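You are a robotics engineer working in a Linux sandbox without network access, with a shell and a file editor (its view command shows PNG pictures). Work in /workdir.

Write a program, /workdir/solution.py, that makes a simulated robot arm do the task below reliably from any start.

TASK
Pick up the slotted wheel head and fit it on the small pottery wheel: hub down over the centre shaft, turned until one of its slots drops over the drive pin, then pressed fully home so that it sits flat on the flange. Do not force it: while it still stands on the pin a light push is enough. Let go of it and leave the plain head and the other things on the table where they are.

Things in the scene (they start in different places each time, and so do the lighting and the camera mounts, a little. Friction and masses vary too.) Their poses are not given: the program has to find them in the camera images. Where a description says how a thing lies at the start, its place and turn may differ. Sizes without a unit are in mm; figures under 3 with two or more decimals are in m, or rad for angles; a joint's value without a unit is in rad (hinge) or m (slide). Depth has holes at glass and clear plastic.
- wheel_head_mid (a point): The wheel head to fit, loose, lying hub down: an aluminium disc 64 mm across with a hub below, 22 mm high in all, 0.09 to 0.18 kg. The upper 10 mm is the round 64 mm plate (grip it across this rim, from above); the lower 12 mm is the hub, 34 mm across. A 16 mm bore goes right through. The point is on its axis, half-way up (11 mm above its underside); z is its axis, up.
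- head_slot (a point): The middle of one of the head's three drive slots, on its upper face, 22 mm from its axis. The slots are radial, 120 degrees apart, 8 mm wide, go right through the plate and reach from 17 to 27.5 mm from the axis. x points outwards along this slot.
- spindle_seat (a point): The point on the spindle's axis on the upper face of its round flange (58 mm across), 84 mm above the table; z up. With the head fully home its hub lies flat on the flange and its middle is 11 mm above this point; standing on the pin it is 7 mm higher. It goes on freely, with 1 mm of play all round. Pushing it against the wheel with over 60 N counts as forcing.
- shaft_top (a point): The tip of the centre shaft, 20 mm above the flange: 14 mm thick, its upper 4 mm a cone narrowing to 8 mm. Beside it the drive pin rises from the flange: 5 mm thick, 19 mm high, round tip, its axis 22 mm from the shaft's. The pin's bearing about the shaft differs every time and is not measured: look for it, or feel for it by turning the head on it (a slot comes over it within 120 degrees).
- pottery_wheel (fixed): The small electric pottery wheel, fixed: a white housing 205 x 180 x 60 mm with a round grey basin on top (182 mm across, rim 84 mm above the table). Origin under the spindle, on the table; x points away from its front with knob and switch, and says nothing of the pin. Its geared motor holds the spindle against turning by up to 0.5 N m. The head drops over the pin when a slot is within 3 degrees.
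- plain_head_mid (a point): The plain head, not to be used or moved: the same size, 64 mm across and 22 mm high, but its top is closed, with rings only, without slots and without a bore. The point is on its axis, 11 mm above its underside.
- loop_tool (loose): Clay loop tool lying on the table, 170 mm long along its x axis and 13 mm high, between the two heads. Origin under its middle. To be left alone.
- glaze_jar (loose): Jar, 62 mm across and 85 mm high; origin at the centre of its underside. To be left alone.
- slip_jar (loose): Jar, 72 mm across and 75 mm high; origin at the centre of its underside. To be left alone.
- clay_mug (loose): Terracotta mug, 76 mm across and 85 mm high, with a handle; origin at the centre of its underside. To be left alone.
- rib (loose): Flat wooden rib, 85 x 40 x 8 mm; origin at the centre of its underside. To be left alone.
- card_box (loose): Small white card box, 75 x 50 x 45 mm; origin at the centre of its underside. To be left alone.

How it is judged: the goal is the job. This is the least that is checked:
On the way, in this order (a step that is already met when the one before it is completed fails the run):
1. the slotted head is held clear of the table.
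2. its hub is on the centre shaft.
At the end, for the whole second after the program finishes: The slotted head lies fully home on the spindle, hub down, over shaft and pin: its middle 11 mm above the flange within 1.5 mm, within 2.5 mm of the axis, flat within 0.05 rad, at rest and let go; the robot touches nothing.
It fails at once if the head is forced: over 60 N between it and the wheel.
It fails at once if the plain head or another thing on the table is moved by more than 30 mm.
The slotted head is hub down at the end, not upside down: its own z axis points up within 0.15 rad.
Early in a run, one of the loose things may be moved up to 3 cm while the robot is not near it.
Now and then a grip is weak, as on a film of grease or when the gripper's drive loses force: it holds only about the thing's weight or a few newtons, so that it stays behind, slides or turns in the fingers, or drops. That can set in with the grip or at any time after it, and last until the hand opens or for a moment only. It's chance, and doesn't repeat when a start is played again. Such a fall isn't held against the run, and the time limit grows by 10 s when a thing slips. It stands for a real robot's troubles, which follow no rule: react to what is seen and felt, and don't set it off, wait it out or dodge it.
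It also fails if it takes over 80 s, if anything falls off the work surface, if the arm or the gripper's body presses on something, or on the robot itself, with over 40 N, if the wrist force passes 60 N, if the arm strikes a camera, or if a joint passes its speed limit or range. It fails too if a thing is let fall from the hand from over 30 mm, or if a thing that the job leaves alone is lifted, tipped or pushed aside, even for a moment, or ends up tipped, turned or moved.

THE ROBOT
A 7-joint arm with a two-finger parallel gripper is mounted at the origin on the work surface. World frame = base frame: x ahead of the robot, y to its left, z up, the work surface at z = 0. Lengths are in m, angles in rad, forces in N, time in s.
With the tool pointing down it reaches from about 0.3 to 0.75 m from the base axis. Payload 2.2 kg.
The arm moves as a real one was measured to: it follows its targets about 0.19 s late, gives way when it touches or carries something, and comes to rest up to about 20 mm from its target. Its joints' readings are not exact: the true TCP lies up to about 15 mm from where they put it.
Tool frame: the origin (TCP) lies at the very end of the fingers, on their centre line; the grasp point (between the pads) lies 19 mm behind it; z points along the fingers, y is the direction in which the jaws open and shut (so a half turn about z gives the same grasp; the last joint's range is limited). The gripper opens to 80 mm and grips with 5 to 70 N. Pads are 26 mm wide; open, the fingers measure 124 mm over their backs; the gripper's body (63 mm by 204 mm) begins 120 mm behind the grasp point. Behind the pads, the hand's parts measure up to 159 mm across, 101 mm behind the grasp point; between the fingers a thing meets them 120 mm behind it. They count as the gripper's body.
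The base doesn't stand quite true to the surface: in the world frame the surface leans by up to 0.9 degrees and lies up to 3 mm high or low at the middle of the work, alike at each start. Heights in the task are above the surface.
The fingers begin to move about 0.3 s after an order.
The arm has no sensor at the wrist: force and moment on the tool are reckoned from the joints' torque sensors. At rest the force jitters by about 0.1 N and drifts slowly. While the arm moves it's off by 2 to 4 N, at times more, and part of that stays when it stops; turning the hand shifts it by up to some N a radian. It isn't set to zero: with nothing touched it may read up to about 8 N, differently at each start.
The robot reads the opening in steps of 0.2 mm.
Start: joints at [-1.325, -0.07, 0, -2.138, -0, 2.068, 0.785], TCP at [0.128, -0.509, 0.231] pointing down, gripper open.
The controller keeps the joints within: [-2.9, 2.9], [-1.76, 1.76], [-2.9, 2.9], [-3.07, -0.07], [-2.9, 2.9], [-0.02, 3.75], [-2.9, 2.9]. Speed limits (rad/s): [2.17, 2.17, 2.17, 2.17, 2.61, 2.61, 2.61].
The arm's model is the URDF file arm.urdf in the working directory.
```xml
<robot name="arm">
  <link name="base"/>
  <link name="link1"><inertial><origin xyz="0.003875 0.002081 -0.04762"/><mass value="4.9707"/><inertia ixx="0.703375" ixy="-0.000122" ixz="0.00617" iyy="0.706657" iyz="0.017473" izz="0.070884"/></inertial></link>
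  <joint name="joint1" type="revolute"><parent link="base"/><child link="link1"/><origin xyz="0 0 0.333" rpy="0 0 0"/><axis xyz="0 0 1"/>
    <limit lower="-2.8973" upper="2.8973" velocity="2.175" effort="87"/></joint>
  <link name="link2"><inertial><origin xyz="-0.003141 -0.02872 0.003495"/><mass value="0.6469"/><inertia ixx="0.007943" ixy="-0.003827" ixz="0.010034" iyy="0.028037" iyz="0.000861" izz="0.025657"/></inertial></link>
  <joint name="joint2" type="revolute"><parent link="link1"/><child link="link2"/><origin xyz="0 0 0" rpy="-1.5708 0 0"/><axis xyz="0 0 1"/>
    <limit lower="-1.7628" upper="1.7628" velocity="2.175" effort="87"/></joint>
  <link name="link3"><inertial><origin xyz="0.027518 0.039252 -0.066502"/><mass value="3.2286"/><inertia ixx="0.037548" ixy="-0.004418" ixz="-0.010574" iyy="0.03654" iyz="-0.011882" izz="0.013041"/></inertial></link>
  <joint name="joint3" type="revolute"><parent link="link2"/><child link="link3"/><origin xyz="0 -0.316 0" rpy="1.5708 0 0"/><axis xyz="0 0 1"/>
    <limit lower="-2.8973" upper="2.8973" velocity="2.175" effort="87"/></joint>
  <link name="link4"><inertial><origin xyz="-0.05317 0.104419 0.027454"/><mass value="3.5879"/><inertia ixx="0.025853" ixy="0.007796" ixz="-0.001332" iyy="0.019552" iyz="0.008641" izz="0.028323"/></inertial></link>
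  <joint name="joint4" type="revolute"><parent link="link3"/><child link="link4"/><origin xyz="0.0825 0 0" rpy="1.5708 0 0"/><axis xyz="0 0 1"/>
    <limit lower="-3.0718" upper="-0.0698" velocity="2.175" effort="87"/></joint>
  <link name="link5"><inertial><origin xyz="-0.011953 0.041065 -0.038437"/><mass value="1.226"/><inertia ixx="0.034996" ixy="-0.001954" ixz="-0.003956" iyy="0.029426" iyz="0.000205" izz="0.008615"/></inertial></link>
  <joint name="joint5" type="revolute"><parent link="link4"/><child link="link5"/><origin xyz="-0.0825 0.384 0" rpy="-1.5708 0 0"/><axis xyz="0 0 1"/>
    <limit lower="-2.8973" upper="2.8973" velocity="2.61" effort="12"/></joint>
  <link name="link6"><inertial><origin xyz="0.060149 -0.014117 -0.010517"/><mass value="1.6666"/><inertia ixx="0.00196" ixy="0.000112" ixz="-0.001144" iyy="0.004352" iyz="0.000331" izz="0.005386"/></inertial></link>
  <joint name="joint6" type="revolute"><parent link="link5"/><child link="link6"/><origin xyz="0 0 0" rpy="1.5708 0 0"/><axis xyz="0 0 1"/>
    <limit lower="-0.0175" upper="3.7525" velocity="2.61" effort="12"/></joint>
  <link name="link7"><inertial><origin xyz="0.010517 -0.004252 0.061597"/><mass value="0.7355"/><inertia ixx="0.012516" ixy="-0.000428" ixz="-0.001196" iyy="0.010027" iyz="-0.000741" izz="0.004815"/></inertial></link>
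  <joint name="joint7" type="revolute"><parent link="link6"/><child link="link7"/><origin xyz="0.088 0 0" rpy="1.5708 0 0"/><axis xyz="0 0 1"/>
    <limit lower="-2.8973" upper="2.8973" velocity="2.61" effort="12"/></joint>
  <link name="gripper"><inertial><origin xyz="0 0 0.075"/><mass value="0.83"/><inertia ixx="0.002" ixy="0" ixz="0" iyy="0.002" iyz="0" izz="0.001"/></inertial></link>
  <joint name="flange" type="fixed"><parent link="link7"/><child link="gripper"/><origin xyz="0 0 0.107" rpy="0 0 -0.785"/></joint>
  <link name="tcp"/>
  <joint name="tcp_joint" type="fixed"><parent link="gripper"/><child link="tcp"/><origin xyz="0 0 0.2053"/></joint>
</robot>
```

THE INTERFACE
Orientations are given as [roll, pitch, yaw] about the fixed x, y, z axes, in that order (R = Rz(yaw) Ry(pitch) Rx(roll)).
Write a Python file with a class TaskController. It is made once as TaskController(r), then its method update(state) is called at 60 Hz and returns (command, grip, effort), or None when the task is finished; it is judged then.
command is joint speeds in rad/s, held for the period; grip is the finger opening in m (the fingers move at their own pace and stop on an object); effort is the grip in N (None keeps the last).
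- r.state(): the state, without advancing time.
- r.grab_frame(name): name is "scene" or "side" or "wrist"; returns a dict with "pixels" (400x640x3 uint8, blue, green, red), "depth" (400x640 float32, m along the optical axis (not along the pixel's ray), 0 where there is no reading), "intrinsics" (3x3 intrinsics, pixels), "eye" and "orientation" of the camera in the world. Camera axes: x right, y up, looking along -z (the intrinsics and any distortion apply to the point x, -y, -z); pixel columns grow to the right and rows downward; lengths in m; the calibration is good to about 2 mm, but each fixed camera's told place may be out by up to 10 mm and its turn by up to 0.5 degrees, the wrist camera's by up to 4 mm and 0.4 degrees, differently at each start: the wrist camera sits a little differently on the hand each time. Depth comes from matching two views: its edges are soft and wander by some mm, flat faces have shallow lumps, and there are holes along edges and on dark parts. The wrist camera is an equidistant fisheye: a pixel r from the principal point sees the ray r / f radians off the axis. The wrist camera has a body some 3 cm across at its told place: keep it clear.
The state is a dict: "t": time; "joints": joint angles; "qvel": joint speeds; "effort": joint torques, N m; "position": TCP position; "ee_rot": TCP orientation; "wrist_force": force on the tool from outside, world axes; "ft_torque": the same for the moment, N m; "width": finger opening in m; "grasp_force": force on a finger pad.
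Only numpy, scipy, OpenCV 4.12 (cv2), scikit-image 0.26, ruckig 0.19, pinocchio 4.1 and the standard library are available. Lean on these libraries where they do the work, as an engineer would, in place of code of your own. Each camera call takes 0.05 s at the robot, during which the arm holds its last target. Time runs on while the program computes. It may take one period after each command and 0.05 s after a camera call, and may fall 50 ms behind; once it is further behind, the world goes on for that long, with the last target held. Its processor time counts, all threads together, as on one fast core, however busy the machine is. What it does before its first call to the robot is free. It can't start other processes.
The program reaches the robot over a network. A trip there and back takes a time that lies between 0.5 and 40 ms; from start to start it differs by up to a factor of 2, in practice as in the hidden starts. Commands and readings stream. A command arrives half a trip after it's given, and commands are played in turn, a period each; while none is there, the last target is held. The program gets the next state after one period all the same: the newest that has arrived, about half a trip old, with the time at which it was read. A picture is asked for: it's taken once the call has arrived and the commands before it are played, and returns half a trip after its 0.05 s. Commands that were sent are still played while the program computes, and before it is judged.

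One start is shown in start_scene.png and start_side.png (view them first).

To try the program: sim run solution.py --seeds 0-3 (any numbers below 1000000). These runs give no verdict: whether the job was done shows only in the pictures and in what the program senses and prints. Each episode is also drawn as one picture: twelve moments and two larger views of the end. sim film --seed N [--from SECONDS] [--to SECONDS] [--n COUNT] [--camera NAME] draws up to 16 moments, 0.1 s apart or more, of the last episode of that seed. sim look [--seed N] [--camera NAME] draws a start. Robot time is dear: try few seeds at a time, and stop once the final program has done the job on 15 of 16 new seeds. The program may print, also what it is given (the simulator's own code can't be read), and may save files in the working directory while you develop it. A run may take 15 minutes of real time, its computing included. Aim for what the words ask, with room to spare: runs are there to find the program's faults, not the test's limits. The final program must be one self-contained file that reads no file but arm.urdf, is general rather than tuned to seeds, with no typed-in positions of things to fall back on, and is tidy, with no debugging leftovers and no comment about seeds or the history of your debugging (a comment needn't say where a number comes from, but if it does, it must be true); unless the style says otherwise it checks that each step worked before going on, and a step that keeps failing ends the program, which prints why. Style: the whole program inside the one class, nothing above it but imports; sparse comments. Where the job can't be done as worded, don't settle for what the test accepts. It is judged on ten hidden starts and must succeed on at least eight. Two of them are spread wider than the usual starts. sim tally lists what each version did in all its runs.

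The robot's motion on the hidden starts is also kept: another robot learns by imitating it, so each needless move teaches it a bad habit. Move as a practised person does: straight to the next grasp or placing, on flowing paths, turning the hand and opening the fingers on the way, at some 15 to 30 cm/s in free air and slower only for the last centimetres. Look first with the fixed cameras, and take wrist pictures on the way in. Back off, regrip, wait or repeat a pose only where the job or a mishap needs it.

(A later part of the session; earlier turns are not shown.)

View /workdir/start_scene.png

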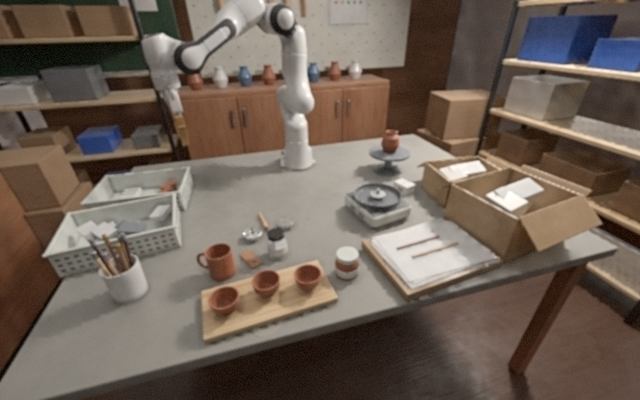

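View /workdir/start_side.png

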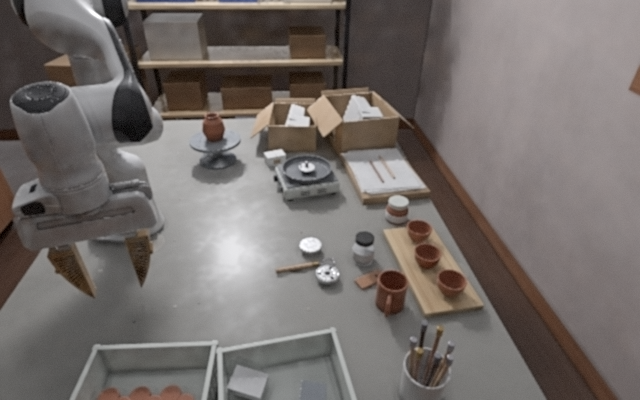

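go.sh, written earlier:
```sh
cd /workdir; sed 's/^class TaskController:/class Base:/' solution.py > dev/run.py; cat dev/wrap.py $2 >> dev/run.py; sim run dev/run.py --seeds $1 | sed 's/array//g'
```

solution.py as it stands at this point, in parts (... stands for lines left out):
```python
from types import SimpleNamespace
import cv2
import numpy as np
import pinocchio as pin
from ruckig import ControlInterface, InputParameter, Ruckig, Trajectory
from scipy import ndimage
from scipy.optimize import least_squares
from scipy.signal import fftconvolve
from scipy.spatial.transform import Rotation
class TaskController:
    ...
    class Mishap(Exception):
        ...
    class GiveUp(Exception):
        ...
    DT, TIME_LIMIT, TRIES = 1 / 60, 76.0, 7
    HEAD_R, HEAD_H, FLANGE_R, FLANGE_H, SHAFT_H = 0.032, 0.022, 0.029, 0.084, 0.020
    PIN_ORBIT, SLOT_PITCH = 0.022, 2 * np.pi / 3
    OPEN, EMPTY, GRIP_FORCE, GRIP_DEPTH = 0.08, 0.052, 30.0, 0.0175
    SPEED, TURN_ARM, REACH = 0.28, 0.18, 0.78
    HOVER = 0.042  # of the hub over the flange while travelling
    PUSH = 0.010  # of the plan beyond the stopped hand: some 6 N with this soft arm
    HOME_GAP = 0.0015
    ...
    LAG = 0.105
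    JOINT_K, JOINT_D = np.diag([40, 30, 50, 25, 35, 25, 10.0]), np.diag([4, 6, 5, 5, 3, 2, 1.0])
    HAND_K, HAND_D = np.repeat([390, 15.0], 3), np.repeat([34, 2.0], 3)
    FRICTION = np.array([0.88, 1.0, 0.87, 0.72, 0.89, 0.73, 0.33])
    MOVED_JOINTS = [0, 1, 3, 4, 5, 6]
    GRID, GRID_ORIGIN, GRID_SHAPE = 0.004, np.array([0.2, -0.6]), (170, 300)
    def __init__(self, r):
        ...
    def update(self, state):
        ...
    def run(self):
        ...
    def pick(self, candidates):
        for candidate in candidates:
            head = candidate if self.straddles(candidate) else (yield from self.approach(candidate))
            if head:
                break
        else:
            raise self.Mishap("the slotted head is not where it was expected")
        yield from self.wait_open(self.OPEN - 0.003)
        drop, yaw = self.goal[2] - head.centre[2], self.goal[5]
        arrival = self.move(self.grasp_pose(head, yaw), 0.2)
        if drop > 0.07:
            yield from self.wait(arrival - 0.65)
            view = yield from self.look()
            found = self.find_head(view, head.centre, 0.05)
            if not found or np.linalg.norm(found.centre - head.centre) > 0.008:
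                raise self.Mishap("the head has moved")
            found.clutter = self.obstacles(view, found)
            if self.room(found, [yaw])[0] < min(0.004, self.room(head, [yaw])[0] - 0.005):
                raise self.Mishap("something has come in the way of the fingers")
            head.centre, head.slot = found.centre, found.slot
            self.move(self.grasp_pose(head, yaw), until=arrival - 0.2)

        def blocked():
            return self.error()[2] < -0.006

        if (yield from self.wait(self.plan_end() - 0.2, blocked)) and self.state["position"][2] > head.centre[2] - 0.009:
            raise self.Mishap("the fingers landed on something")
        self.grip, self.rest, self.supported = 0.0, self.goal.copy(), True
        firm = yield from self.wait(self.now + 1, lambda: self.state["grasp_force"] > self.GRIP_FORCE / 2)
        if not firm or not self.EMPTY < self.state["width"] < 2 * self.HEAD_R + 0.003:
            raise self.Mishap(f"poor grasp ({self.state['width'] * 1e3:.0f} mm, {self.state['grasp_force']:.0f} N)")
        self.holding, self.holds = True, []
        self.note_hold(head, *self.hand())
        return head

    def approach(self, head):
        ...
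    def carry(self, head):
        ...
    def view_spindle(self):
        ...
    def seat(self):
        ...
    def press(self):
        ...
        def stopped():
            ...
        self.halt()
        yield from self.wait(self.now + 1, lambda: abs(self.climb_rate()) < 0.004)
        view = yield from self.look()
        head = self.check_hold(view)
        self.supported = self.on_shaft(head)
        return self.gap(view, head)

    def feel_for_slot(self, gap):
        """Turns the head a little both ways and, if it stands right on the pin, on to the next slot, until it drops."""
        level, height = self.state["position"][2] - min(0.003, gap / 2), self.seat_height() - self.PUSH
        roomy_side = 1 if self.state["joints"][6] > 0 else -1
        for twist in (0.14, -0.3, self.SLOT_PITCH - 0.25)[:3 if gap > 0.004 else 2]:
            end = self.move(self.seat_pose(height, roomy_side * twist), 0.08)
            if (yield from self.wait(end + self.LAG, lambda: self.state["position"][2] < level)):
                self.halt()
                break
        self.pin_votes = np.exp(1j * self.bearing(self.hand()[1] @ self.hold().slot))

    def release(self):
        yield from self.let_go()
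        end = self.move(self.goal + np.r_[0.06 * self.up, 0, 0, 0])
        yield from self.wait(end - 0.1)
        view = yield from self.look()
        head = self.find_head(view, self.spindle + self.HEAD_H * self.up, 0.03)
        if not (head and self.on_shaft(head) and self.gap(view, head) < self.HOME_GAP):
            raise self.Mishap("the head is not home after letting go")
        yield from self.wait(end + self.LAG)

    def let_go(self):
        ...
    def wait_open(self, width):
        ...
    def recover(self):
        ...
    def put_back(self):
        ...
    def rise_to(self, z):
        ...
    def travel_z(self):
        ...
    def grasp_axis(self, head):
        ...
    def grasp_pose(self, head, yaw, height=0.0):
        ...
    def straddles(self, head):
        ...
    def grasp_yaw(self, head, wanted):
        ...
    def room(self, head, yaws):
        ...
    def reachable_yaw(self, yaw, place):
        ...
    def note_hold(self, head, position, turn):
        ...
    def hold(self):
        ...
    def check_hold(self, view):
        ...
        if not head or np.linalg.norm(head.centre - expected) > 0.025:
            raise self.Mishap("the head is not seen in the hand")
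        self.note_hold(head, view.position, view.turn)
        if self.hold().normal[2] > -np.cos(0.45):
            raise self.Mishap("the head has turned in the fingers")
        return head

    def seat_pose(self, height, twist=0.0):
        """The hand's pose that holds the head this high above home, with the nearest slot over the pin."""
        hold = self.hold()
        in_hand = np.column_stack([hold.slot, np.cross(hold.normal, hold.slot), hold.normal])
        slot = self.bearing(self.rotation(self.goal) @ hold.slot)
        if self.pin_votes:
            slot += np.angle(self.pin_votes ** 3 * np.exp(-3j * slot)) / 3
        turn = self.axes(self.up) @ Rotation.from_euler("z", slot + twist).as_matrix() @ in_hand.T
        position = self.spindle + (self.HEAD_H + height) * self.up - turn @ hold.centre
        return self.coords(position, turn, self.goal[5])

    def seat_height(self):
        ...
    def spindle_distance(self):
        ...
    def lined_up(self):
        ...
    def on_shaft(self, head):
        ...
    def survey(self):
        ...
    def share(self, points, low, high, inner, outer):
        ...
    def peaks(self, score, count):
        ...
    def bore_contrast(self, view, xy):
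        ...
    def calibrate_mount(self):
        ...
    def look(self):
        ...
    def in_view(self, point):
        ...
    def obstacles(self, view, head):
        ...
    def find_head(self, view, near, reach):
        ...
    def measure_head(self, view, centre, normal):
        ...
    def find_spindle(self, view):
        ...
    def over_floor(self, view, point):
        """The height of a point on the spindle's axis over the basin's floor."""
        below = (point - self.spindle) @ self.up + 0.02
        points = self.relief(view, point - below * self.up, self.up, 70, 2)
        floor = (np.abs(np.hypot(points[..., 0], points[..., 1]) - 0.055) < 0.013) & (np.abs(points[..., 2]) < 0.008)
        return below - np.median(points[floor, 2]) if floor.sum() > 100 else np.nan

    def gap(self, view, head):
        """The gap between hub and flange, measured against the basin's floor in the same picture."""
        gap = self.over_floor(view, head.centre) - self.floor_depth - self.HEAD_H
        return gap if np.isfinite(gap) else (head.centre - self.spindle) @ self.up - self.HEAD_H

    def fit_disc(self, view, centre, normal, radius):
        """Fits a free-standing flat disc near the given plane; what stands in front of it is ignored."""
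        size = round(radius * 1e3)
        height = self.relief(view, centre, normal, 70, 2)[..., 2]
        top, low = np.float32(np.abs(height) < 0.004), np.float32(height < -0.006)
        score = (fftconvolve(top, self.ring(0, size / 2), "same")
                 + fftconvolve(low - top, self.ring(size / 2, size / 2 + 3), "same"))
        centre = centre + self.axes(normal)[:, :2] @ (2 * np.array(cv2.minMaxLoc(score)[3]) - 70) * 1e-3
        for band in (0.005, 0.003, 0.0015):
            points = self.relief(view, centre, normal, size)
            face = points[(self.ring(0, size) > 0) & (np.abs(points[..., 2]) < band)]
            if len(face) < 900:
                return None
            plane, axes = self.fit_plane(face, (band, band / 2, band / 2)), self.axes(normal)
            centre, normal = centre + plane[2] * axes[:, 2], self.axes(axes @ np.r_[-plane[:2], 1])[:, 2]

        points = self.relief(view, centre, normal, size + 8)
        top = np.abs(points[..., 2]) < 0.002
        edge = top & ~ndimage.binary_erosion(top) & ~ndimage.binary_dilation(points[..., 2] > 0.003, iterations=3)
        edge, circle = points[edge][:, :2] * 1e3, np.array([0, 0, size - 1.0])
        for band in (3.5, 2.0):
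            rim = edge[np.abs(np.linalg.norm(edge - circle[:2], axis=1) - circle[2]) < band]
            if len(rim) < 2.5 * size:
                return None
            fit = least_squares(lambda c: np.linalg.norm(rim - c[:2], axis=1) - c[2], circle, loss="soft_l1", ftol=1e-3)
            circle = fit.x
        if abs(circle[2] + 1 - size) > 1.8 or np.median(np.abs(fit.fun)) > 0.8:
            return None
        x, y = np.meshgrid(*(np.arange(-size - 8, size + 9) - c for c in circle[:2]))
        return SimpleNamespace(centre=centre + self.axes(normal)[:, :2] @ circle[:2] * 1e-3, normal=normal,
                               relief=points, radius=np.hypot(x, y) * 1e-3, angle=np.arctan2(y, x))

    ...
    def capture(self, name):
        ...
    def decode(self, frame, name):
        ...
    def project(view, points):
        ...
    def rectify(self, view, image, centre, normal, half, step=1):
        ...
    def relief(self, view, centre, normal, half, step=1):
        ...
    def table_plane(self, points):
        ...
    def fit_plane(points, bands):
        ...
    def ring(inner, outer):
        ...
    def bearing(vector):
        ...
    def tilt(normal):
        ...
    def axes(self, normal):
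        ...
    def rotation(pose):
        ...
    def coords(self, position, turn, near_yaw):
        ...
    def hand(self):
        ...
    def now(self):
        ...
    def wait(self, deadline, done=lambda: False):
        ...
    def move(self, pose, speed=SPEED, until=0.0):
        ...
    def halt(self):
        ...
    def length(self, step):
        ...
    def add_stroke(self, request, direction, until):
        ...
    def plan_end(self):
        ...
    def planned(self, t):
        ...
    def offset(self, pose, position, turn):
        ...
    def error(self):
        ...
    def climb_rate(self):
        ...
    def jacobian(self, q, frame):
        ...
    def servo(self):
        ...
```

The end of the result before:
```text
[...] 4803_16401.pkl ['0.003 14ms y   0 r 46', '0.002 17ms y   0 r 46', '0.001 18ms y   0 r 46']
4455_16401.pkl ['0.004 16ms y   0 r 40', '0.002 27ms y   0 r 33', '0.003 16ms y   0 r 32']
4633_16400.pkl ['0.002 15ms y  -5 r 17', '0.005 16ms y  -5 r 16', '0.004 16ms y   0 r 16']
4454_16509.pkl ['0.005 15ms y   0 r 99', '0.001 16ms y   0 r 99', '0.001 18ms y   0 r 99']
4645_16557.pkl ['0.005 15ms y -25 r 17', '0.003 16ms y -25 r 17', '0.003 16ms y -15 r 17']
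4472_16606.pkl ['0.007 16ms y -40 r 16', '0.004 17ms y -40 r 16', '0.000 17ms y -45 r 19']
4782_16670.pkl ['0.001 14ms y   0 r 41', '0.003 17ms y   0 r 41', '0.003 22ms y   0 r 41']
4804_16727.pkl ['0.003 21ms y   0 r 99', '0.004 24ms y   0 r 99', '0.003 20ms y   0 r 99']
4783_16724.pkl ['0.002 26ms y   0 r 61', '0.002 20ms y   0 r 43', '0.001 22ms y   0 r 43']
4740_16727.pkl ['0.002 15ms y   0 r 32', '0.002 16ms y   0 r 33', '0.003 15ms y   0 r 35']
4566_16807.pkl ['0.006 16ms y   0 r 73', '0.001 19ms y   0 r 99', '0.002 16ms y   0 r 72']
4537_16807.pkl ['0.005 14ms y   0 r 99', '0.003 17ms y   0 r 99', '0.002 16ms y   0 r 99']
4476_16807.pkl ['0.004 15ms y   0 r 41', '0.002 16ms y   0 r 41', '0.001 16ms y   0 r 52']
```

```bash
cd /workdir; sed -i 's/"the head has moved"/"the head is no longer where it was seen"/' solution.py; python - <<'E'
import pickle,glob
L,F=pickle.load(open(glob.glob('data/run_4633_16400*')[0],'rb'))
print([(round(l['width']*1e3,1),round(l['grasp_force'],1)) for l in L if 3.38<l['t']<3.55 or 7.97<l['t']<8.15])
E
cat > dev/weak.py <<'E'
class TaskController(TaskController):
    phase=0
    def update(s,st):
        o=super().update(st)
        if o and s.phase==0 and s.holding and WEAK(s): s.phase=1; s.p('WEAK')
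        if o and s.phase==1:
            if o[1]>.07: s.phase=2
            else: return o[0],WID,5
        return o
E
cat >> dev/inj.sh <<'E'
weak(){ echo "PIN=$2;OFF=0;DROP=lambda s:False;WID=$3;WEAK=lambda s:$4" > dev/i.py; cat dev/inj.py dev/weak.py >> dev/i.py; bash dev/go.sh $1 dev/i.py | grep -v " yaw " ; }
E
```

```text
[(71.6, 0.0), (69.9, 0.0), (68.4, 0.0), (66.8, 0.6), (65.1, 0.0), (63.5, 0.0), (61.9, 4.5), (60.4, 29.9), (60.4, 30.0), (60.4, 30.0), (60.4, 30.0), (60.4, 30.0), (60.6, 24.2), (61.3, 9.7), (62.2, 2.8), (63.3, 0.5), (64.4, 0.0), (65.9, 0.0), (67.3, 0.0), (68.8, 0.0), (70.5, 0.0)]
```

```bash
cd /workdir; . dev/inj.sh; weak 15 0 .0626 True; weak 16 30 .0624 "s.spindle_distance()<.2"; weak 17 0 .063 "s.spindle_distance()<.03"
```

```text
seed 15: ran (10.29 s, 0.2 s of it while the program computed)
  peaks (forces smoothed over 0.04 s; joint_speed as a share of its limit): {'wrist_N': 3.73, 'joint_speed': 0.35}
  printed:
    log 4604_17064
    1.38 find_head (([ 418.5, -288.7,   21.6]), ([-11.1,  14.7]))
    1.82 find_head (([ 421.9, -287.9,   22.8]), ([-15.1,   8.1]))
    2.44 find_head (([ 423.7, -285.2,   22.8]), ([-16.6,   5.4]))
    3.33 hold [ -0.    0.3 -17.6] [ 0.9 -2.6] 21.0 1 w 60.4 F 30
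    3.33 WEAK
    3.77 hold [ -1.   -0.1 -17.4] [0.  0.2] 20.9 1 w 62.6 F 2
    5.38 hold [ -0.9  -0.1 -17.3] [0.1 2.1] 21.3 2 w 62.6 F 2
    5.38 spindle True [598.  172.3  90. ] -2.1 d 143
    5.54 hold [ -0.9  -0.2 -17.3] [-1.1  1.4] 20.4 3 w 62.6 F 2
    5.54 spindle True [598.2 172.7  90.2] -0.8 d 97
    5.71 hold [ -0.9  -0.3 -17.3] [1.  0.7] 20.1 4 w 62.6 F 2
    5.71 spindle True [598.5 173.6  90.4] -2.3 d 58
    6.33 press err [ 0.6  0.2  0.   2.7 -3.3  1.1] h 33.8
    7.63 hold [ -1.6  -0.2 -20.5] [2.2 4.1] 21.2 1 w 62.6 F 2
    7.63 gap -0.1 off [-0.3 -0.3 21.6] err [-0.7 -0.  -8.5 -0.7  3.7 -0.2]
    8.90 find_head (([598.7, 173.1, 112.1]), ([-23.2,  -5.7]))
    8.90 gap -0.1 off [ 0.2 -0.5 21.7] err [ 0.   0.3 -0.   0.4  0.3  0.6]
    The slotted head is home.
seed 15 drawn, picture: /workdir/pics/film_28_15.png
1 run
seed 16: ran (19.44 s, 0.12 s of it while the program computed)
  peaks (forces smoothed over 0.04 s; joint_speed as a share of its limit): {'wrist_N': 7.57, 'joint_speed': 0.69}
  printed:
    log 4830_17113
    1.90 find_head (([ 490.8, -143.7,   22.7]), ([-17. ,  16.5]))
    2.33 find_head (([ 493., -141.,   24.]), ([-26.8,  11.5]))
    2.94 find_head (([ 493.7, -138.4,   23.7]), ([-24.,   6.]))
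    3.83 hold [ -0.    0.2 -17.5] [-2.2 -4.3] 116.4 1 w 60.4 F 29
    4.28 hold [ -1.    0.2 -17.1] [-1.1  2.8] 116.1 1 w 60.4 F 30
    4.81 WEAK
    4.96 hold [ -0.7   0.1 -17. ] [-1.7  1.3] 115.1 2 w 61.7 F 5
    4.96 spindle True [565.4  78.9  87.3] 62.0 d 138
    5.10 hold [ -0.7  -0.  -17. ] [-0.5  0.6] 116.0 3 w 61.7 F 5
    5.10 spindle True [565.8  79.9  87.9] 60.2 d 98
    5.27 hold [ -0.8   0.1 -17. ] [-0.3  1.1] 116.3 4 w 62.4 F 2
    5.27 spindle True [566.1  81.1  88.3] 59.5 d 58
    5.87 press err [ 0.2 -1.4 -0.1 -1.4 -2.7  0.6] h 32.0
    7.17 hold [ -0.5  -0.9 -24.3] [-126.1 -138.7] 114.8 1 w 62.4 F 2
    7.17 gap 2.4 off [-3.2 -0.1 24.2] err [ 1.6  0.5 -7.  -0.1 -1.4  0.9]
    7.2 s: the fingers slide along the head.
    7.78 find_head (([563.5,  80.6, 112.5]), ([-126.5, -153.7]))
    8.31 find_head (([564.1,  80.3, 112.6]), ([-126.6, -154.8]))
    9.61 hold [ -0.    0.7 -18.6] [-0.6 -1.9] 113.7 1 w 60.4 F 30
    9.61 press err [ 0.6 -0.2  1.2  0.5 -1.9 -0.6] h 2.3
    10.53 hold [ -1.6   0.  -19.2] [-127.8   -2.4] 113.5 1 w 60.4 F 30
    10.53 gap 2.5 off [-1.1 -1.  24.4] err [ -0.5  -0.8 -11.6  -5.    8.1  -0.7]
    10.5 s: the head stands on the pin, turning it.
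    10.53 FEEL
    12.73 press err [ -0.6  -1.7 -11.3  -9.6  10.7   6.4] h 3.5
    12.85 hold [ -2.3  -0.  -19.2] [-255.    -3.9] 113.0 1 w 60.4 F 30
    12.85 gap 3.6 off [ 0.   0.8 25.6] err [ -0.6  -1.7 -11.3  -9.6  10.7   6.4]
    12.8 s: the head stands 4 mm high, lifting it off.
    14.11 hold [ -1.6  -0.  -19.2] [-183.    -3.1] 112.7 1 w 60.4 F 30
    14.11 spindle True [566.2  84.2  88.2] 61.1 d 67
    14.32 hold [ -1.5  -0.1 -19.2] [-181.8   -4.3] 114.2 2 w 60.4 F 30
    14.32 spindle True [566.1  83.9  88.2] 60.2 d 71
    15.56 press err [ 1.2  0.8 -1.8  3.   1.4 -1. ] h 28.2
    16.76 hold [ -1.7  -0.2 -19.3] [-174.8   -2.5] 113.0 3 w 60.4 F 30
    16.76 gap -0.1 off [-0.3  0.8 21.3] err [ -0.3  -1.  -11.2  -2.2   6.7  -0.1]
    18.05 find_head (([567. ,  83.7, 109.8]), ([-32.1,  -2. ]))
    18.05 gap -0.2 off [ 0.9 -0.2 21.6] err [-0.1 -0.   0.2  0.5  1.6 -0. ]
    The slotted head is home.
seed 16 drawn, picture: /workdir/pics/film_29_16.png
1 run
seed 17: ran (9.96 s)
  peaks (forces smoothed over 0.04 s; joint_speed as a share of its limit): {'wrist_N': 2.97, 'joint_speed': 0.51}
  printed:
    log 4587_17192
    1.09 find_head (([ 423.9, -380.6,   21. ]), ([-9.2, 16.9]))
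    1.53 find_head (([ 427. , -378.1,   22.7]), ([-13.9,  22.8]))
    2.14 find_head (([ 427.4, -376. ,   23. ]), ([-19.8,  14.7]))
    3.04 hold [  0.4  -0.1 -17.5] [ 8.6 -1.6] 63.9 1 w 60.4 F 29
    3.49 hold [  1.5  -0.1 -17.7] [-1.6 -1. ] 63.5 1 w 60.4 F 30
    5.24 hold [  1.8   0.2 -17.7] [-0.6 -0.6] 64.4 2 w 60.4 F 30
    5.24 spindle True [613.9  93.   90.1] -108.9 d 117
    5.35 hold [  1.7   0.1 -17.6] [-1.6 -0.2] 63.2 3 w 60.4 F 30
    5.35 spindle True [614.1  93.4  90.4] -109.7 d 87
    5.47 hold [  1.7  -0.1 -17.7] [-1.6 -1.5] 63.9 4 w 60.4 F 30
    5.47 spindle True [614.2  94.   90.5] -108.9 d 58
    5.66 WEAK
    5.99 press err [ 0.6  0.6 -0.   0.5 -3.   0.1] h 33.6
    7.30 find_head (([613.4,  94.3, 112.2]), ([-33.3,  -3.6]))
    7.30 hold [  1.4  -0.1 -23.3] [-4.4 -0.4] 64.2 1 w 63.0 F 1
    7.30 gap -0.0 off [-0.7  0.3 21.7] err [ 0.  -0.5 -6.   0.3  1.   0.8]
    8.57 find_head (([614.5,  93.7, 112. ]), ([-31.3,  -0.5]))
    8.57 gap -0.0 off [ 0.3 -0.4 21.5] err [-0.   0.4  0.1  0.6  0.3  0.8]
    The slotted head is home.
seed 17 drawn, picture: /workdir/pics/film_30_17.png
1 run
```

```bash
cd /workdir; python - <<'E'
s=open('/workdir/solution.py').read()
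def rep(a,b):
    global s
    assert s.count(a)==1,(s.count(a),a)
    s=s.replace(a,b)
def span(a,b,new):
    global s
    i=s.index(a);j=s.index(b,i);s=s[:i]+new+s[j:]
span("    def feel_for_slot(","    def release(",'''    def feel_for_slot(self, gap):
        """Turns the head a little both ways and, if it stands right on the pin, on to the next slot, until it drops."""
        level = self.state["position"][2] - np.clip(self.seat_height() / 2, 0.001, 0.003)
        pose, aligned = self.goal.copy(), self.seat_pose(0.0)[5]
        pose[2] = self.state["position"][2] - self.PUSH
        roomy_side = 1 if self.state["joints"][6] > 0 else -1
        for twist in (0.14, -0.3, self.SLOT_PITCH - 0.25)[:3 if gap > 0.004 else 2]:
            pose[5] = aligned + roomy_side * twist
            if (yield from self.wait(self.move(pose, 0.08) + self.LAG, lambda: self.state["position"][2] < level)):
                self.halt()
                break
        yield from self.wait(self.plan_end() + self.LAG)
        view = yield from self.look()
        self.pin_votes = np.exp(1j * self.bearing(self.check_hold(view).slot))

''')
span("    def gap(self","    def fit_disc",'''    def gap(self, view, head):
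        """How far the head is from home, tilt included, measured against the basin's floor in the same picture."""
        gap = self.over_floor(view, head.centre) - self.floor_depth - self.HEAD_H
        if np.isnan(gap):
            gap = (head.centre - self.spindle) @ self.up - self.HEAD_H
        return gap + self.PIN_ORBIT * np.linalg.norm(np.cross(head.normal, self.up))

''')
rep("def seat_pose(self, height, twist=0.0):","def seat_pose(self, height):")
rep('"z", slot + twist)','"z", slot)')
open('/workdir/solution.py','w').write(s)
E
. dev/inj.sh;  weak 16 30 .0624 "s.spindle_distance()<.2" | tail -22; weak 17 -25 .0624 False | tail -14;  weak 5 9 .0624 False | tail -14
```

```text
    5.22 spindle True [566.1  81.1  88.3] 59.3 d 58
    5.83 press err [ 0.1 -1.3 -0.1 -1.8 -2.5  1.1] h 31.0
    7.14 hold [ -0.5  -0.9 -24.4] [-113.3 -155.8] 114.8 1 w 62.4 F 1
    7.14 gap 6.6 off [-3.3  0.1 24.2] err [ 1.9  0.5 -6.7  0.1 -2.1  1. ]
    7.1 s: the fingers slide along the head.
    7.74 find_head (([563.4,  80.8, 112.6]), ([-131.7, -151.4]))
    8.28 find_head (([564. ,  80.4, 112.6]), ([-125. , -153.8]))
    9.61 hold [ -0.1   0.6 -18.5] [-0.6 -1.6] 112.6 1 w 58.7 F 30
    9.61 press err [ 0.5 -0.3  1.   0.5 -1.5 -0.9] h 2.3
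    10.53 hold [ -1.6  -0.  -19.1] [-96.7  -3.1] 112.9 1 w 58.4 F 30
    10.53 gap 6.1 off [-1.  -0.7 24.9] err [ -0.6  -1.1 -12.   -5.4   8.7  -0.4]
    10.5 s: the head stands on the pin, turning it.
    10.53 FEEL
    14.98 hold [ -1.2  -0.  -19. ] [ 7.7 -0.3] 112.8 1 w 58.4 F 30
    14.98 press err [-0.1 -1.6 -7.  -4.2  6.5  1.6] h -0.2
    15.39 hold [ -1.3  -0.2 -19.1] [15.8  1.8] 112.5 2 w 58.4 F 30
    15.39 gap -0.2 off [-0.3  1.2 21.7] err [ -0.4  -1.4 -11.5  -5.7   7.5  -0.4]
    16.71 find_head (([567. ,  81.7, 110.3]), ([-32.1,  -2.5]))
    16.71 gap -0.2 off [ 0.9  0.6 21.9] err [-0.1 -0.2 -0.1 -0.8  0.8 -0.2]
    The slotted head is home.
seed 16 drawn, picture: /workdir/pics/film_31_16.png
1 run
    5.95 press err [ 0.8  1.1  0.2  1.5 -3.1  0.7] h 33.4
    7.17 hold [  1.3  -0.4 -18. ] [161.7  -2.2] 64.2 1 w 60.4 F 30
    7.17 gap 6.4 off [-0.1  1.9 24.5] err [ -0.5  -1.7 -15.2  -0.8   6.   -2.9]
    7.2 s: the head stands on the pin, turning it.
    7.17 FEEL
    11.34 hold [  1.3  -0.2 -17.9] [78.5  0.3] 63.5 1 w 60.4 F 30
    11.34 press err [ 0.2 -1.1 -8.3 -2.4  2.8  0.5] h 0.8
    11.91 hold [  1.3  -0.3 -18.1] [68.9  0.6] 63.5 2 w 60.4 F 30
    11.91 gap 0.0 off [-1.1 -0.  21.6] err [  0.7   0.2 -11.3  -1.9   0.9   1.4]
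    13.20 find_head (([614.5,  93. , 112. ]), ([-32.8,  -0.4]))
    13.20 gap 0.1 off [ 0.1 -1.  21.5] err [ 0.  -0.  -0.2 -0.6  0.1 -0.5]
    The slotted head is home.
seed 17 drawn, picture: /workdir/pics/film_32_17.png
1 run
    6.22 press err [ 0.7  0.9  0.   2.  -3.3  0.5] h 33.8
    7.40 hold [ -1.1  -0.3 -18.1] [178.2  -0.8] 31.9 1 w 60.4 F 30
    7.40 gap 6.3 off [ 0.8  0.2 23.7] err [ -0.8   0.2 -13.9  -1.    4.9  -1.2]
    7.4 s: the head stands on the pin, turning it.
    7.40 FEEL
    9.36 hold [ -1.2   0.2 -18. ] [71.6  2.9] 31.5 1 w 60.4 F 30
    9.36 press err [-0.  -0.4 -8.8 -0.9  2.8 -0.5] h 0.4
    9.87 hold [ -1.4   0.3 -18.2] [56.1  1.6] 31.8 2 w 60.4 F 30
    9.87 gap 0.0 off [-1.1  1.  21.6] err [  0.6  -1.2 -11.3  -3.    0.9  -0.7]
    11.17 find_head (([609.7, 174.3, 112.7]), ([-33. ,  -4.8]))
    11.17 gap 0.0 off [-0.8  1.3 21.5] err [ 0.1  0.2 -0.5  0.8  0.4  0.5]
    The slotted head is home.
seed 5 drawn, picture: /workdir/pics/film_33_5.png
1 run
```

```bash
cd /workdir; sim tally; sed -n 1,330p solution.py; awk 'length>125{print FILENAME": "FNR": "length}' solution.py
```

```text
versions 1-5: 17 runs
version 6, dev/run.py: 1 runs, on seeds 5; peak wrist force 11 N, highest fall 0 mm, largest shift of a thing to be left alone 0 mm
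version 7, dev/run.py: 1 runs, on seeds 6; peak wrist force 10 N, highest fall 0 mm, largest shift of a thing to be left alone 0 mm
version 8, dev/run.py: 1 runs, on seeds 7; peak wrist force 8 N, highest fall 0 mm, largest shift of a thing to be left alone 0 mm
version 9, dev/run.py: 1 runs, on seeds 8; peak wrist force 8 N, highest fall 8 mm, largest shift of a thing to be left alone 0 mm
version 10, dev/run.py: 3 runs, on seeds 9-11; peak wrist force 9 N, highest fall 97 mm, largest shift of a thing to be left alone 22 mm
version 11, dev/run.py: 3 runs, on seeds 12-14; peak wrist force 8 N, highest fall 30 mm, largest shift of a thing to be left alone 0 mm
version 12, dev/run.py: 1 runs, on seeds 15; peak wrist force 4 N, highest fall 0 mm, largest shift of a thing to be left alone 0 mm
version 13, dev/run.py: 1 runs, on seeds 16; peak wrist force 8 N, highest fall 0 mm, largest shift of a thing to be left alone 0 mm
version 14, dev/run.py: 1 runs, on seeds 17; peak wrist force 3 N, highest fall 0 mm, largest shift of a thing to be left alone 0 mm
version 15, dev/run.py: 1 runs, on seeds 16; peak wrist force 8 N, highest fall 0 mm, largest shift of a thing to be left alone 0 mm
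version 16, dev/run.py: 1 runs, on seeds 17; peak wrist force 8 N, highest fall 0 mm, largest shift of a thing to be left alone 0 mm
version 17, dev/run.py: 1 runs, on seeds 5; peak wrist force 8 N, highest fall 0 mm, largest shift of a thing to be left alone 0 mm
The program as it stands hasn't run.
from types import SimpleNamespace

import cv2
import numpy as np
import pinocchio as pin
from ruckig import ControlInterface, InputParameter, Ruckig, Trajectory
from scipy import ndimage
from scipy.optimize import least_squares
from scipy.signal import fftconvolve
from scipy.spatial.transform import Rotation


class TaskController:
    """Fits the slotted head on the pottery wheel.

    A hand pose is [x, y, z, tilt x, tilt y, yaw]. The planned pose is a sum of
    straight strokes that overlap in time, so that moves and corrections blend.
    A head or the flange is located by the centre and normal of its upper face.
    """

    class Mishap(Exception):
        """A step went wrong in a way that a new grasp can mend."""

    class GiveUp(Exception):
        """The job can't be finished."""

    DT, TIME_LIMIT, TRIES = 1 / 60, 76.0, 7
    HEAD_R, HEAD_H, FLANGE_R, FLANGE_H, SHAFT_H = 0.032, 0.022, 0.029, 0.084, 0.020
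    PIN_ORBIT, SLOT_PITCH = 0.022, 2 * np.pi / 3
    OPEN, EMPTY, GRIP_FORCE, GRIP_DEPTH = 0.08, 0.052, 30.0, 0.0175
    SPEED, TURN_ARM, REACH = 0.28, 0.18, 0.78
    HOVER = 0.042  # of the hub over the flange while travelling
    PUSH = 0.010  # of the plan beyond the stopped hand: some 6 N with this soft arm
    HOME_GAP = 0.0015

    # The arm's servo, as fitted to its logged motion.
    LAG = 0.105
    JOINT_K, JOINT_D = np.diag([40, 30, 50, 25, 35, 25, 10.0]), np.diag([4, 6, 5, 5, 3, 2, 1.0])
    HAND_K, HAND_D = np.repeat([390, 15.0], 3), np.repeat([34, 2.0], 3)
    FRICTION = np.array([0.88, 1.0, 0.87, 0.72, 0.89, 0.73, 0.33])
    MOVED_JOINTS = [0, 1, 3, 4, 5, 6]

    GRID, GRID_ORIGIN, GRID_SHAPE = 0.004, np.array([0.2, -0.6]), (170, 300)

    def __init__(self, r):
        self.r = r
        cv2.setNumThreads(1)
        self.model = pin.buildModelFromUrdf("arm.urdf")
        self.data = self.model.createData()
        self.tcp_frame, self.wrist_frame = self.model.getFrameId("tcp"), self.model.getFrameId("gripper")
        self.ruckig = Ruckig(1)
        self.state = self.target = self.q_ref = self.origin = self.goal = None
        self.strokes, self.lead, self.compliant = [], 0.0, False
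        self.bias, self.friction = np.zeros(7), np.zeros(7)
        self.grip, self.holding, self.supported, self.holds, self.rest = self.OPEN, False, True, [], None
        self.rays, self.mount, self.shifts, self.slope = {}, None, None, None
        self.up, self.spindle, self.floor_depth, self.pin_votes = np.array([0, 0, 1.0]), None, np.nan, 0j
        self.job = self.run()

    def update(self, state):
        self.state = state
        if self.target is None:
            self.target, self.q_ref = np.array(state["joints"]), np.array(state["joints"])
            self.origin = self.coords(*self.hand(), state["ee_rot"][2])
            self.goal = self.origin.copy()
        try:
            if self.now > self.TIME_LIMIT:
                raise self.GiveUp("out of time")
            next(self.job)
        except StopIteration:
            return None
        except self.GiveUp as why:
            print(f"Giving up: {why}.")
            return None
        return self.servo(), self.grip, self.GRIP_FORCE

    # ------------------------------------------------------------------ the job

    def run(self):
        self.calibrate_mount()
        candidates = self.survey()
        yield
        for attempt in range(self.TRIES):
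            try:
                if attempt:
                    candidates = yield from self.recover()
                head = yield from self.pick(candidates)
                if not self.on_shaft(head):
                    yield from self.carry(head)
                yield from self.seat()
                yield from self.release()
                print("The slotted head is home.")
                return
            except self.Mishap as why:
                print(f"{self.now:.1f} s: {why}.")
        raise self.GiveUp(f"{self.TRIES} tries did not bring the head home")

    def pick(self, candidates):
        for candidate in candidates:
            head = candidate if self.straddles(candidate) else (yield from self.approach(candidate))
            if head:
                break
        else:
            raise self.Mishap("the slotted head is not where it was expected")
        yield from self.wait_open(self.OPEN - 0.003)
        drop, yaw = self.goal[2] - head.centre[2], self.goal[5]
        arrival = self.move(self.grasp_pose(head, yaw), 0.2)
        if drop > 0.07:
            yield from self.wait(arrival - 0.65)
            view = yield from self.look()
            found = self.find_head(view, head.centre, 0.05)
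            if not found or np.linalg.norm(found.centre - head.centre) > 0.008:
                raise self.Mishap("the head is no longer where it was seen")
            found.clutter = self.obstacles(view, found)
            if self.room(found, [yaw])[0] < min(0.004, self.room(head, [yaw])[0] - 0.005):
                raise self.Mishap("something has come in the way of the fingers")
            head.centre, head.slot = found.centre, found.slot
            self.move(self.grasp_pose(head, yaw), until=arrival - 0.2)

        def blocked():
            return self.error()[2] < -0.006

        if (yield from self.wait(self.plan_end() - 0.2, blocked)) and self.state["position"][2] > head.centre[2] - 0.009:
            raise self.Mishap("the fingers landed on something")
        self.grip, self.rest, self.supported = 0.0, self.goal.copy(), True
        firm = yield from self.wait(self.now + 1, lambda: self.state["grasp_force"] > self.GRIP_FORCE / 2)
        if not firm or not self.EMPTY < self.state["width"] < 2 * self.HEAD_R + 0.003:
            raise self.Mishap(f"poor grasp ({self.state['width'] * 1e3:.0f} mm, {self.state['grasp_force']:.0f} N)")
        self.holding, self.holds = True, []
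        self.note_hold(head, *self.hand())
        return head

    def approach(self, head):
        """Moves above a candidate, looking on the way. Returns it, measured, if it is the slotted head."""
        yaw = self.grasp_yaw(head, np.clip(self.goal[5], 0.0, np.pi / 2))
        height = max(self.travel_z() - head.centre[2] + self.GRIP_DEPTH, 0.05)
        safe_z = self.travel_z()
        if np.linalg.norm(head.centre[:2] - self.goal[:2]) < 0.025:
            height = np.clip(self.goal[2] - head.centre[2] + self.GRIP_DEPTH, 0.04, height)
            safe_z = head.centre[2] + 0.02
        yield from self.rise_to(safe_z)
        arrival = self.move(self.grasp_pose(head, yaw, height))
        for before in (1.15, 0.72, 0.3, -0.1):
            if before > 1 and arrival - self.now < before:
                continue
            yield from self.wait(arrival - before)
            view = yield from self.look()
            found = self.find_head(view, head.centre, 0.08)
            if found:
                head = found
                head.clutter = self.obstacles(view, head)
                yaw = self.grasp_yaw(head, yaw)
                arrival = self.move(self.grasp_pose(head, yaw, height), until=arrival)
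                if before < 1:
                    yield from self.wait(arrival - (0.6 if height > 0.09 else 0.25))
                    return head
        return None

    def carry(self, head):
        start, grasped = self.goal.copy(), self.hold()
        top = self.travel_z()
        near = head.clutter[np.linalg.norm(head.clutter[:, :2] - start[:2], axis=1) < 0.1, 2]
        clear = min(max(near.max(initial=0) - 0.03, start[2] + 0.025), top - 0.015)
        risen, self.supported = self.move(np.r_[start[:2], top, start[3:]]), False
        yield from self.wait(risen + 0.5, lambda: self.state["position"][2] > start[2] + 0.008)
        self.check_hold((yield from self.look()))
        if self.hold().centre[2] > grasped.centre[2] + 0.005:
            raise self.Mishap("the head slides in the fingers")
        yield from self.wait(risen + 0.5, lambda: self.state["position"][2] > clear)

        way, sightings = self.spindle[:2] - start[:2], 0
        if np.linalg.norm(way) > 0.13:
            # The camera leads, so that the head doesn't hide the spindle.
            yaw = self.reachable_yaw(self.bearing(way) - 0.3, self.spindle)
            arrival = self.move(np.r_[self.spindle[:2], top, self.tilt(self.up), yaw])
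            for distance in (0.19, 0.13, 0.085):
                yield from self.wait(arrival, lambda: self.spindle_distance() < distance and self.in_view(self.spindle))
                view = yield from self.look()
                self.check_hold(view)
                if self.find_spindle(view):
                    sightings += 1
                    arrival = self.move(self.seat_pose(self.HOVER), until=arrival)
        if sightings < 2:
            yield from self.view_spindle()

    def view_spindle(self):
        """Looks at the spindle afresh from beside it, then moves the head above it."""
        self.pin_votes = 0j
        pose = self.seat_pose(self.HOVER)
        pose[:2] -= 0.065 * np.array([np.cos(pose[5]), np.sin(pose[5])])
        arrival, sightings = self.move(pose), 0
        for moment in (arrival - 0.2, arrival):
            yield from self.wait(moment)
            view = yield from self.look()
            self.check_hold(view)
            sightings += self.find_spindle(view)
        if not sightings:
            raise self.Mishap("the spindle and its pin can't be made out")
        self.move(self.seat_pose(self.HOVER))

    def seat(self):
        for _ in range(3):
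            if self.seat_height() > self.SHAFT_H:
                above = self.plan_end()
                yield from self.wait(above - 0.45)
                self.move(self.seat_pose(self.SHAFT_H + 0.004), 0.06)
                yield from self.wait(max(above - 0.1, self.plan_end() - 0.25))
                yield from self.wait(self.now + 1, self.lined_up)
            grasped = self.hold()
            gap = yield from self.press()
            if self.supported and gap > self.HOME_GAP:
                if self.hold().centre[2] < grasped.centre[2] - 0.004:
                    raise self.Mishap("the fingers slide along the head")
                print(f"{self.now:.1f} s: the head stands on the pin, turning it.")
                yield from self.feel_for_slot(gap)
                gap = yield from self.press()
            if gap < self.HOME_GAP:
                return
            print(f"{self.now:.1f} s: the head stands {gap * 1e3:.0f} mm high, lifting it off.")
            risen, self.supported = self.move(self.seat_pose(self.HOVER), 0.1), False
            yield from self.wait(risen - 0.3)
            self.compliant = False
            yield from self.view_spindle()
        raise self.GiveUp("the head won't go on the spindle")

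    def press(self):
        """Pushes down lightly until the head stops. Returns how far it then is from home."""
        def stopped():
            return self.error()[2] < -self.PUSH

        end = self.move(self.seat_pose(-self.PUSH - 0.002), 0.04)
        yield from self.wait(end, lambda: self.seat_height() < self.SHAFT_H + 0.001 or stopped())
        self.compliant = True
        yield from self.wait(end + self.LAG, stopped)
        self.halt()
        yield from self.wait(self.now + 1, lambda: abs(self.climb_rate()) < 0.004)
        view = yield from self.look()
        head = self.check_hold(view)
        self.supported = self.on_shaft(head)
        return self.gap(view, head)

    def feel_for_slot(self, gap):
        """Turns the head a little both ways and, if it stands right on the pin, on to the next slot, until it drops."""
        level = self.state["position"][2] - np.clip(self.seat_height() / 2, 0.001, 0.003)
        pose, aligned = self.goal.copy(), self.seat_pose(0.0)[5]
        pose[2] = self.state["position"][2] - self.PUSH
        roomy_side = 1 if self.state["joints"][6] > 0 else -1
        for twist in (0.14, -0.3, self.SLOT_PITCH - 0.25)[:3 if gap > 0.004 else 2]:
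            pose[5] = aligned + roomy_side * twist
            if (yield from self.wait(self.move(pose, 0.08) + self.LAG, lambda: self.state["position"][2] < level)):
                self.halt()
                break
        yield from self.wait(self.plan_end() + self.LAG)
        view = yield from self.look()
        self.pin_votes = np.exp(1j * self.bearing(self.check_hold(view).slot))

    def release(self):
        yield from self.let_go()
        end = self.move(self.goal + np.r_[0.06 * self.up, 0, 0, 0])
        yield from self.wait(end - 0.1)
        view = yield from self.look()
        head = self.find_head(view, self.spindle + self.HEAD_H * self.up, 0.03)
        if not (head and self.on_shaft(head) and self.gap(view, head) < self.HOME_GAP):
            raise self.Mishap("the head is not home after letting go")
        yield from self.wait(end + self.LAG)

    def let_go(self):
        """Opens the fingers and eases off any push meanwhile."""
        self.holding, self.grip = False, self.OPEN
        if self.compliant:
            self.move(self.coords(*self.hand(), self.goal[5]), until=self.now + 0.4)
        yield from self.wait_open(2 * self.HEAD_R + 0.007)
        self.compliant = False

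    def wait_open(self, width):
        if not (yield from self.wait(self.now + 2, lambda: self.state["width"] > width)):
            raise self.GiveUp("the fingers don't open")

    def recover(self):
        """Sets down what is still held, opens the hand and returns the places where the head may lie."""
        place = self.hand()[0]
        self.halt()
        if self.holding and not self.supported:
            yield from self.wait(self.now + 0.2)
            yield from self.put_back()
            place = self.hand()[0]
        if self.holding or self.compliant:
            yield from self.let_go()
        self.grip = self.OPEN
        behind = -np.array([np.cos(self.goal[5]), np.sin(self.goal[5])])
        for back, above in ((0, 0), (0.06, 0), (0.14, 0.08)):
            if back:
                yield from self.rise_to(self.travel_z())
                self.move(np.r_[place[:2] + back * behind, self.travel_z() + above, 0, 0, self.goal[5]])
            elif np.linalg.norm(self.goal[:2] - place[:2]) > 0.03:
                continue
            yield from self.wait(self.plan_end() - 0.25)
            yield from self.wait_open(self.OPEN - 0.005)
            view = yield from self.look()
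            head = self.find_head(view, place, 0.35)
            if head:
                head.clutter = self.obstacles(view, head)
                return [head]
        candidates = self.survey()
        yield
        return candidates

    def put_back(self):
        if np.linalg.norm(self.goal[:2] - self.rest[:2]) > 0.01:
            self.compliant = False
            yield from self.rise_to(self.travel_z())
            yield from self.wait(self.move(np.r_[self.rest[:2], self.travel_z(), self.rest[3:]]) - 0.3)
        if self.goal[2] > self.rest[2] + 0.02:
            yield from self.wait(self.move(self.rest + [0, 0, 0.02, 0, 0, 0], 0.2) - 0.25)
        self.compliant = True
        yield from self.wait(self.move(self.rest, 0.05), lambda: self.error()[2] < -self.PUSH)
        self.halt()
        self.supported = True

    def rise_to(self, z):
        if self.goal[2] < z - 0.012:
            yield from self.wait(self.move(np.r_[self.goal[:2], z, self.goal[3:]]) - 0.3)

    # ------------------------------------------------------ grasping and fitting

    def travel_z(self):
        return self.spindle[2] + self.HOVER + self.HEAD_H - self.GRIP_DEPTH

    def grasp_axis(self, head):
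        return self.up if head.normal @ self.up > np.cos(0.06) else head.normal
```

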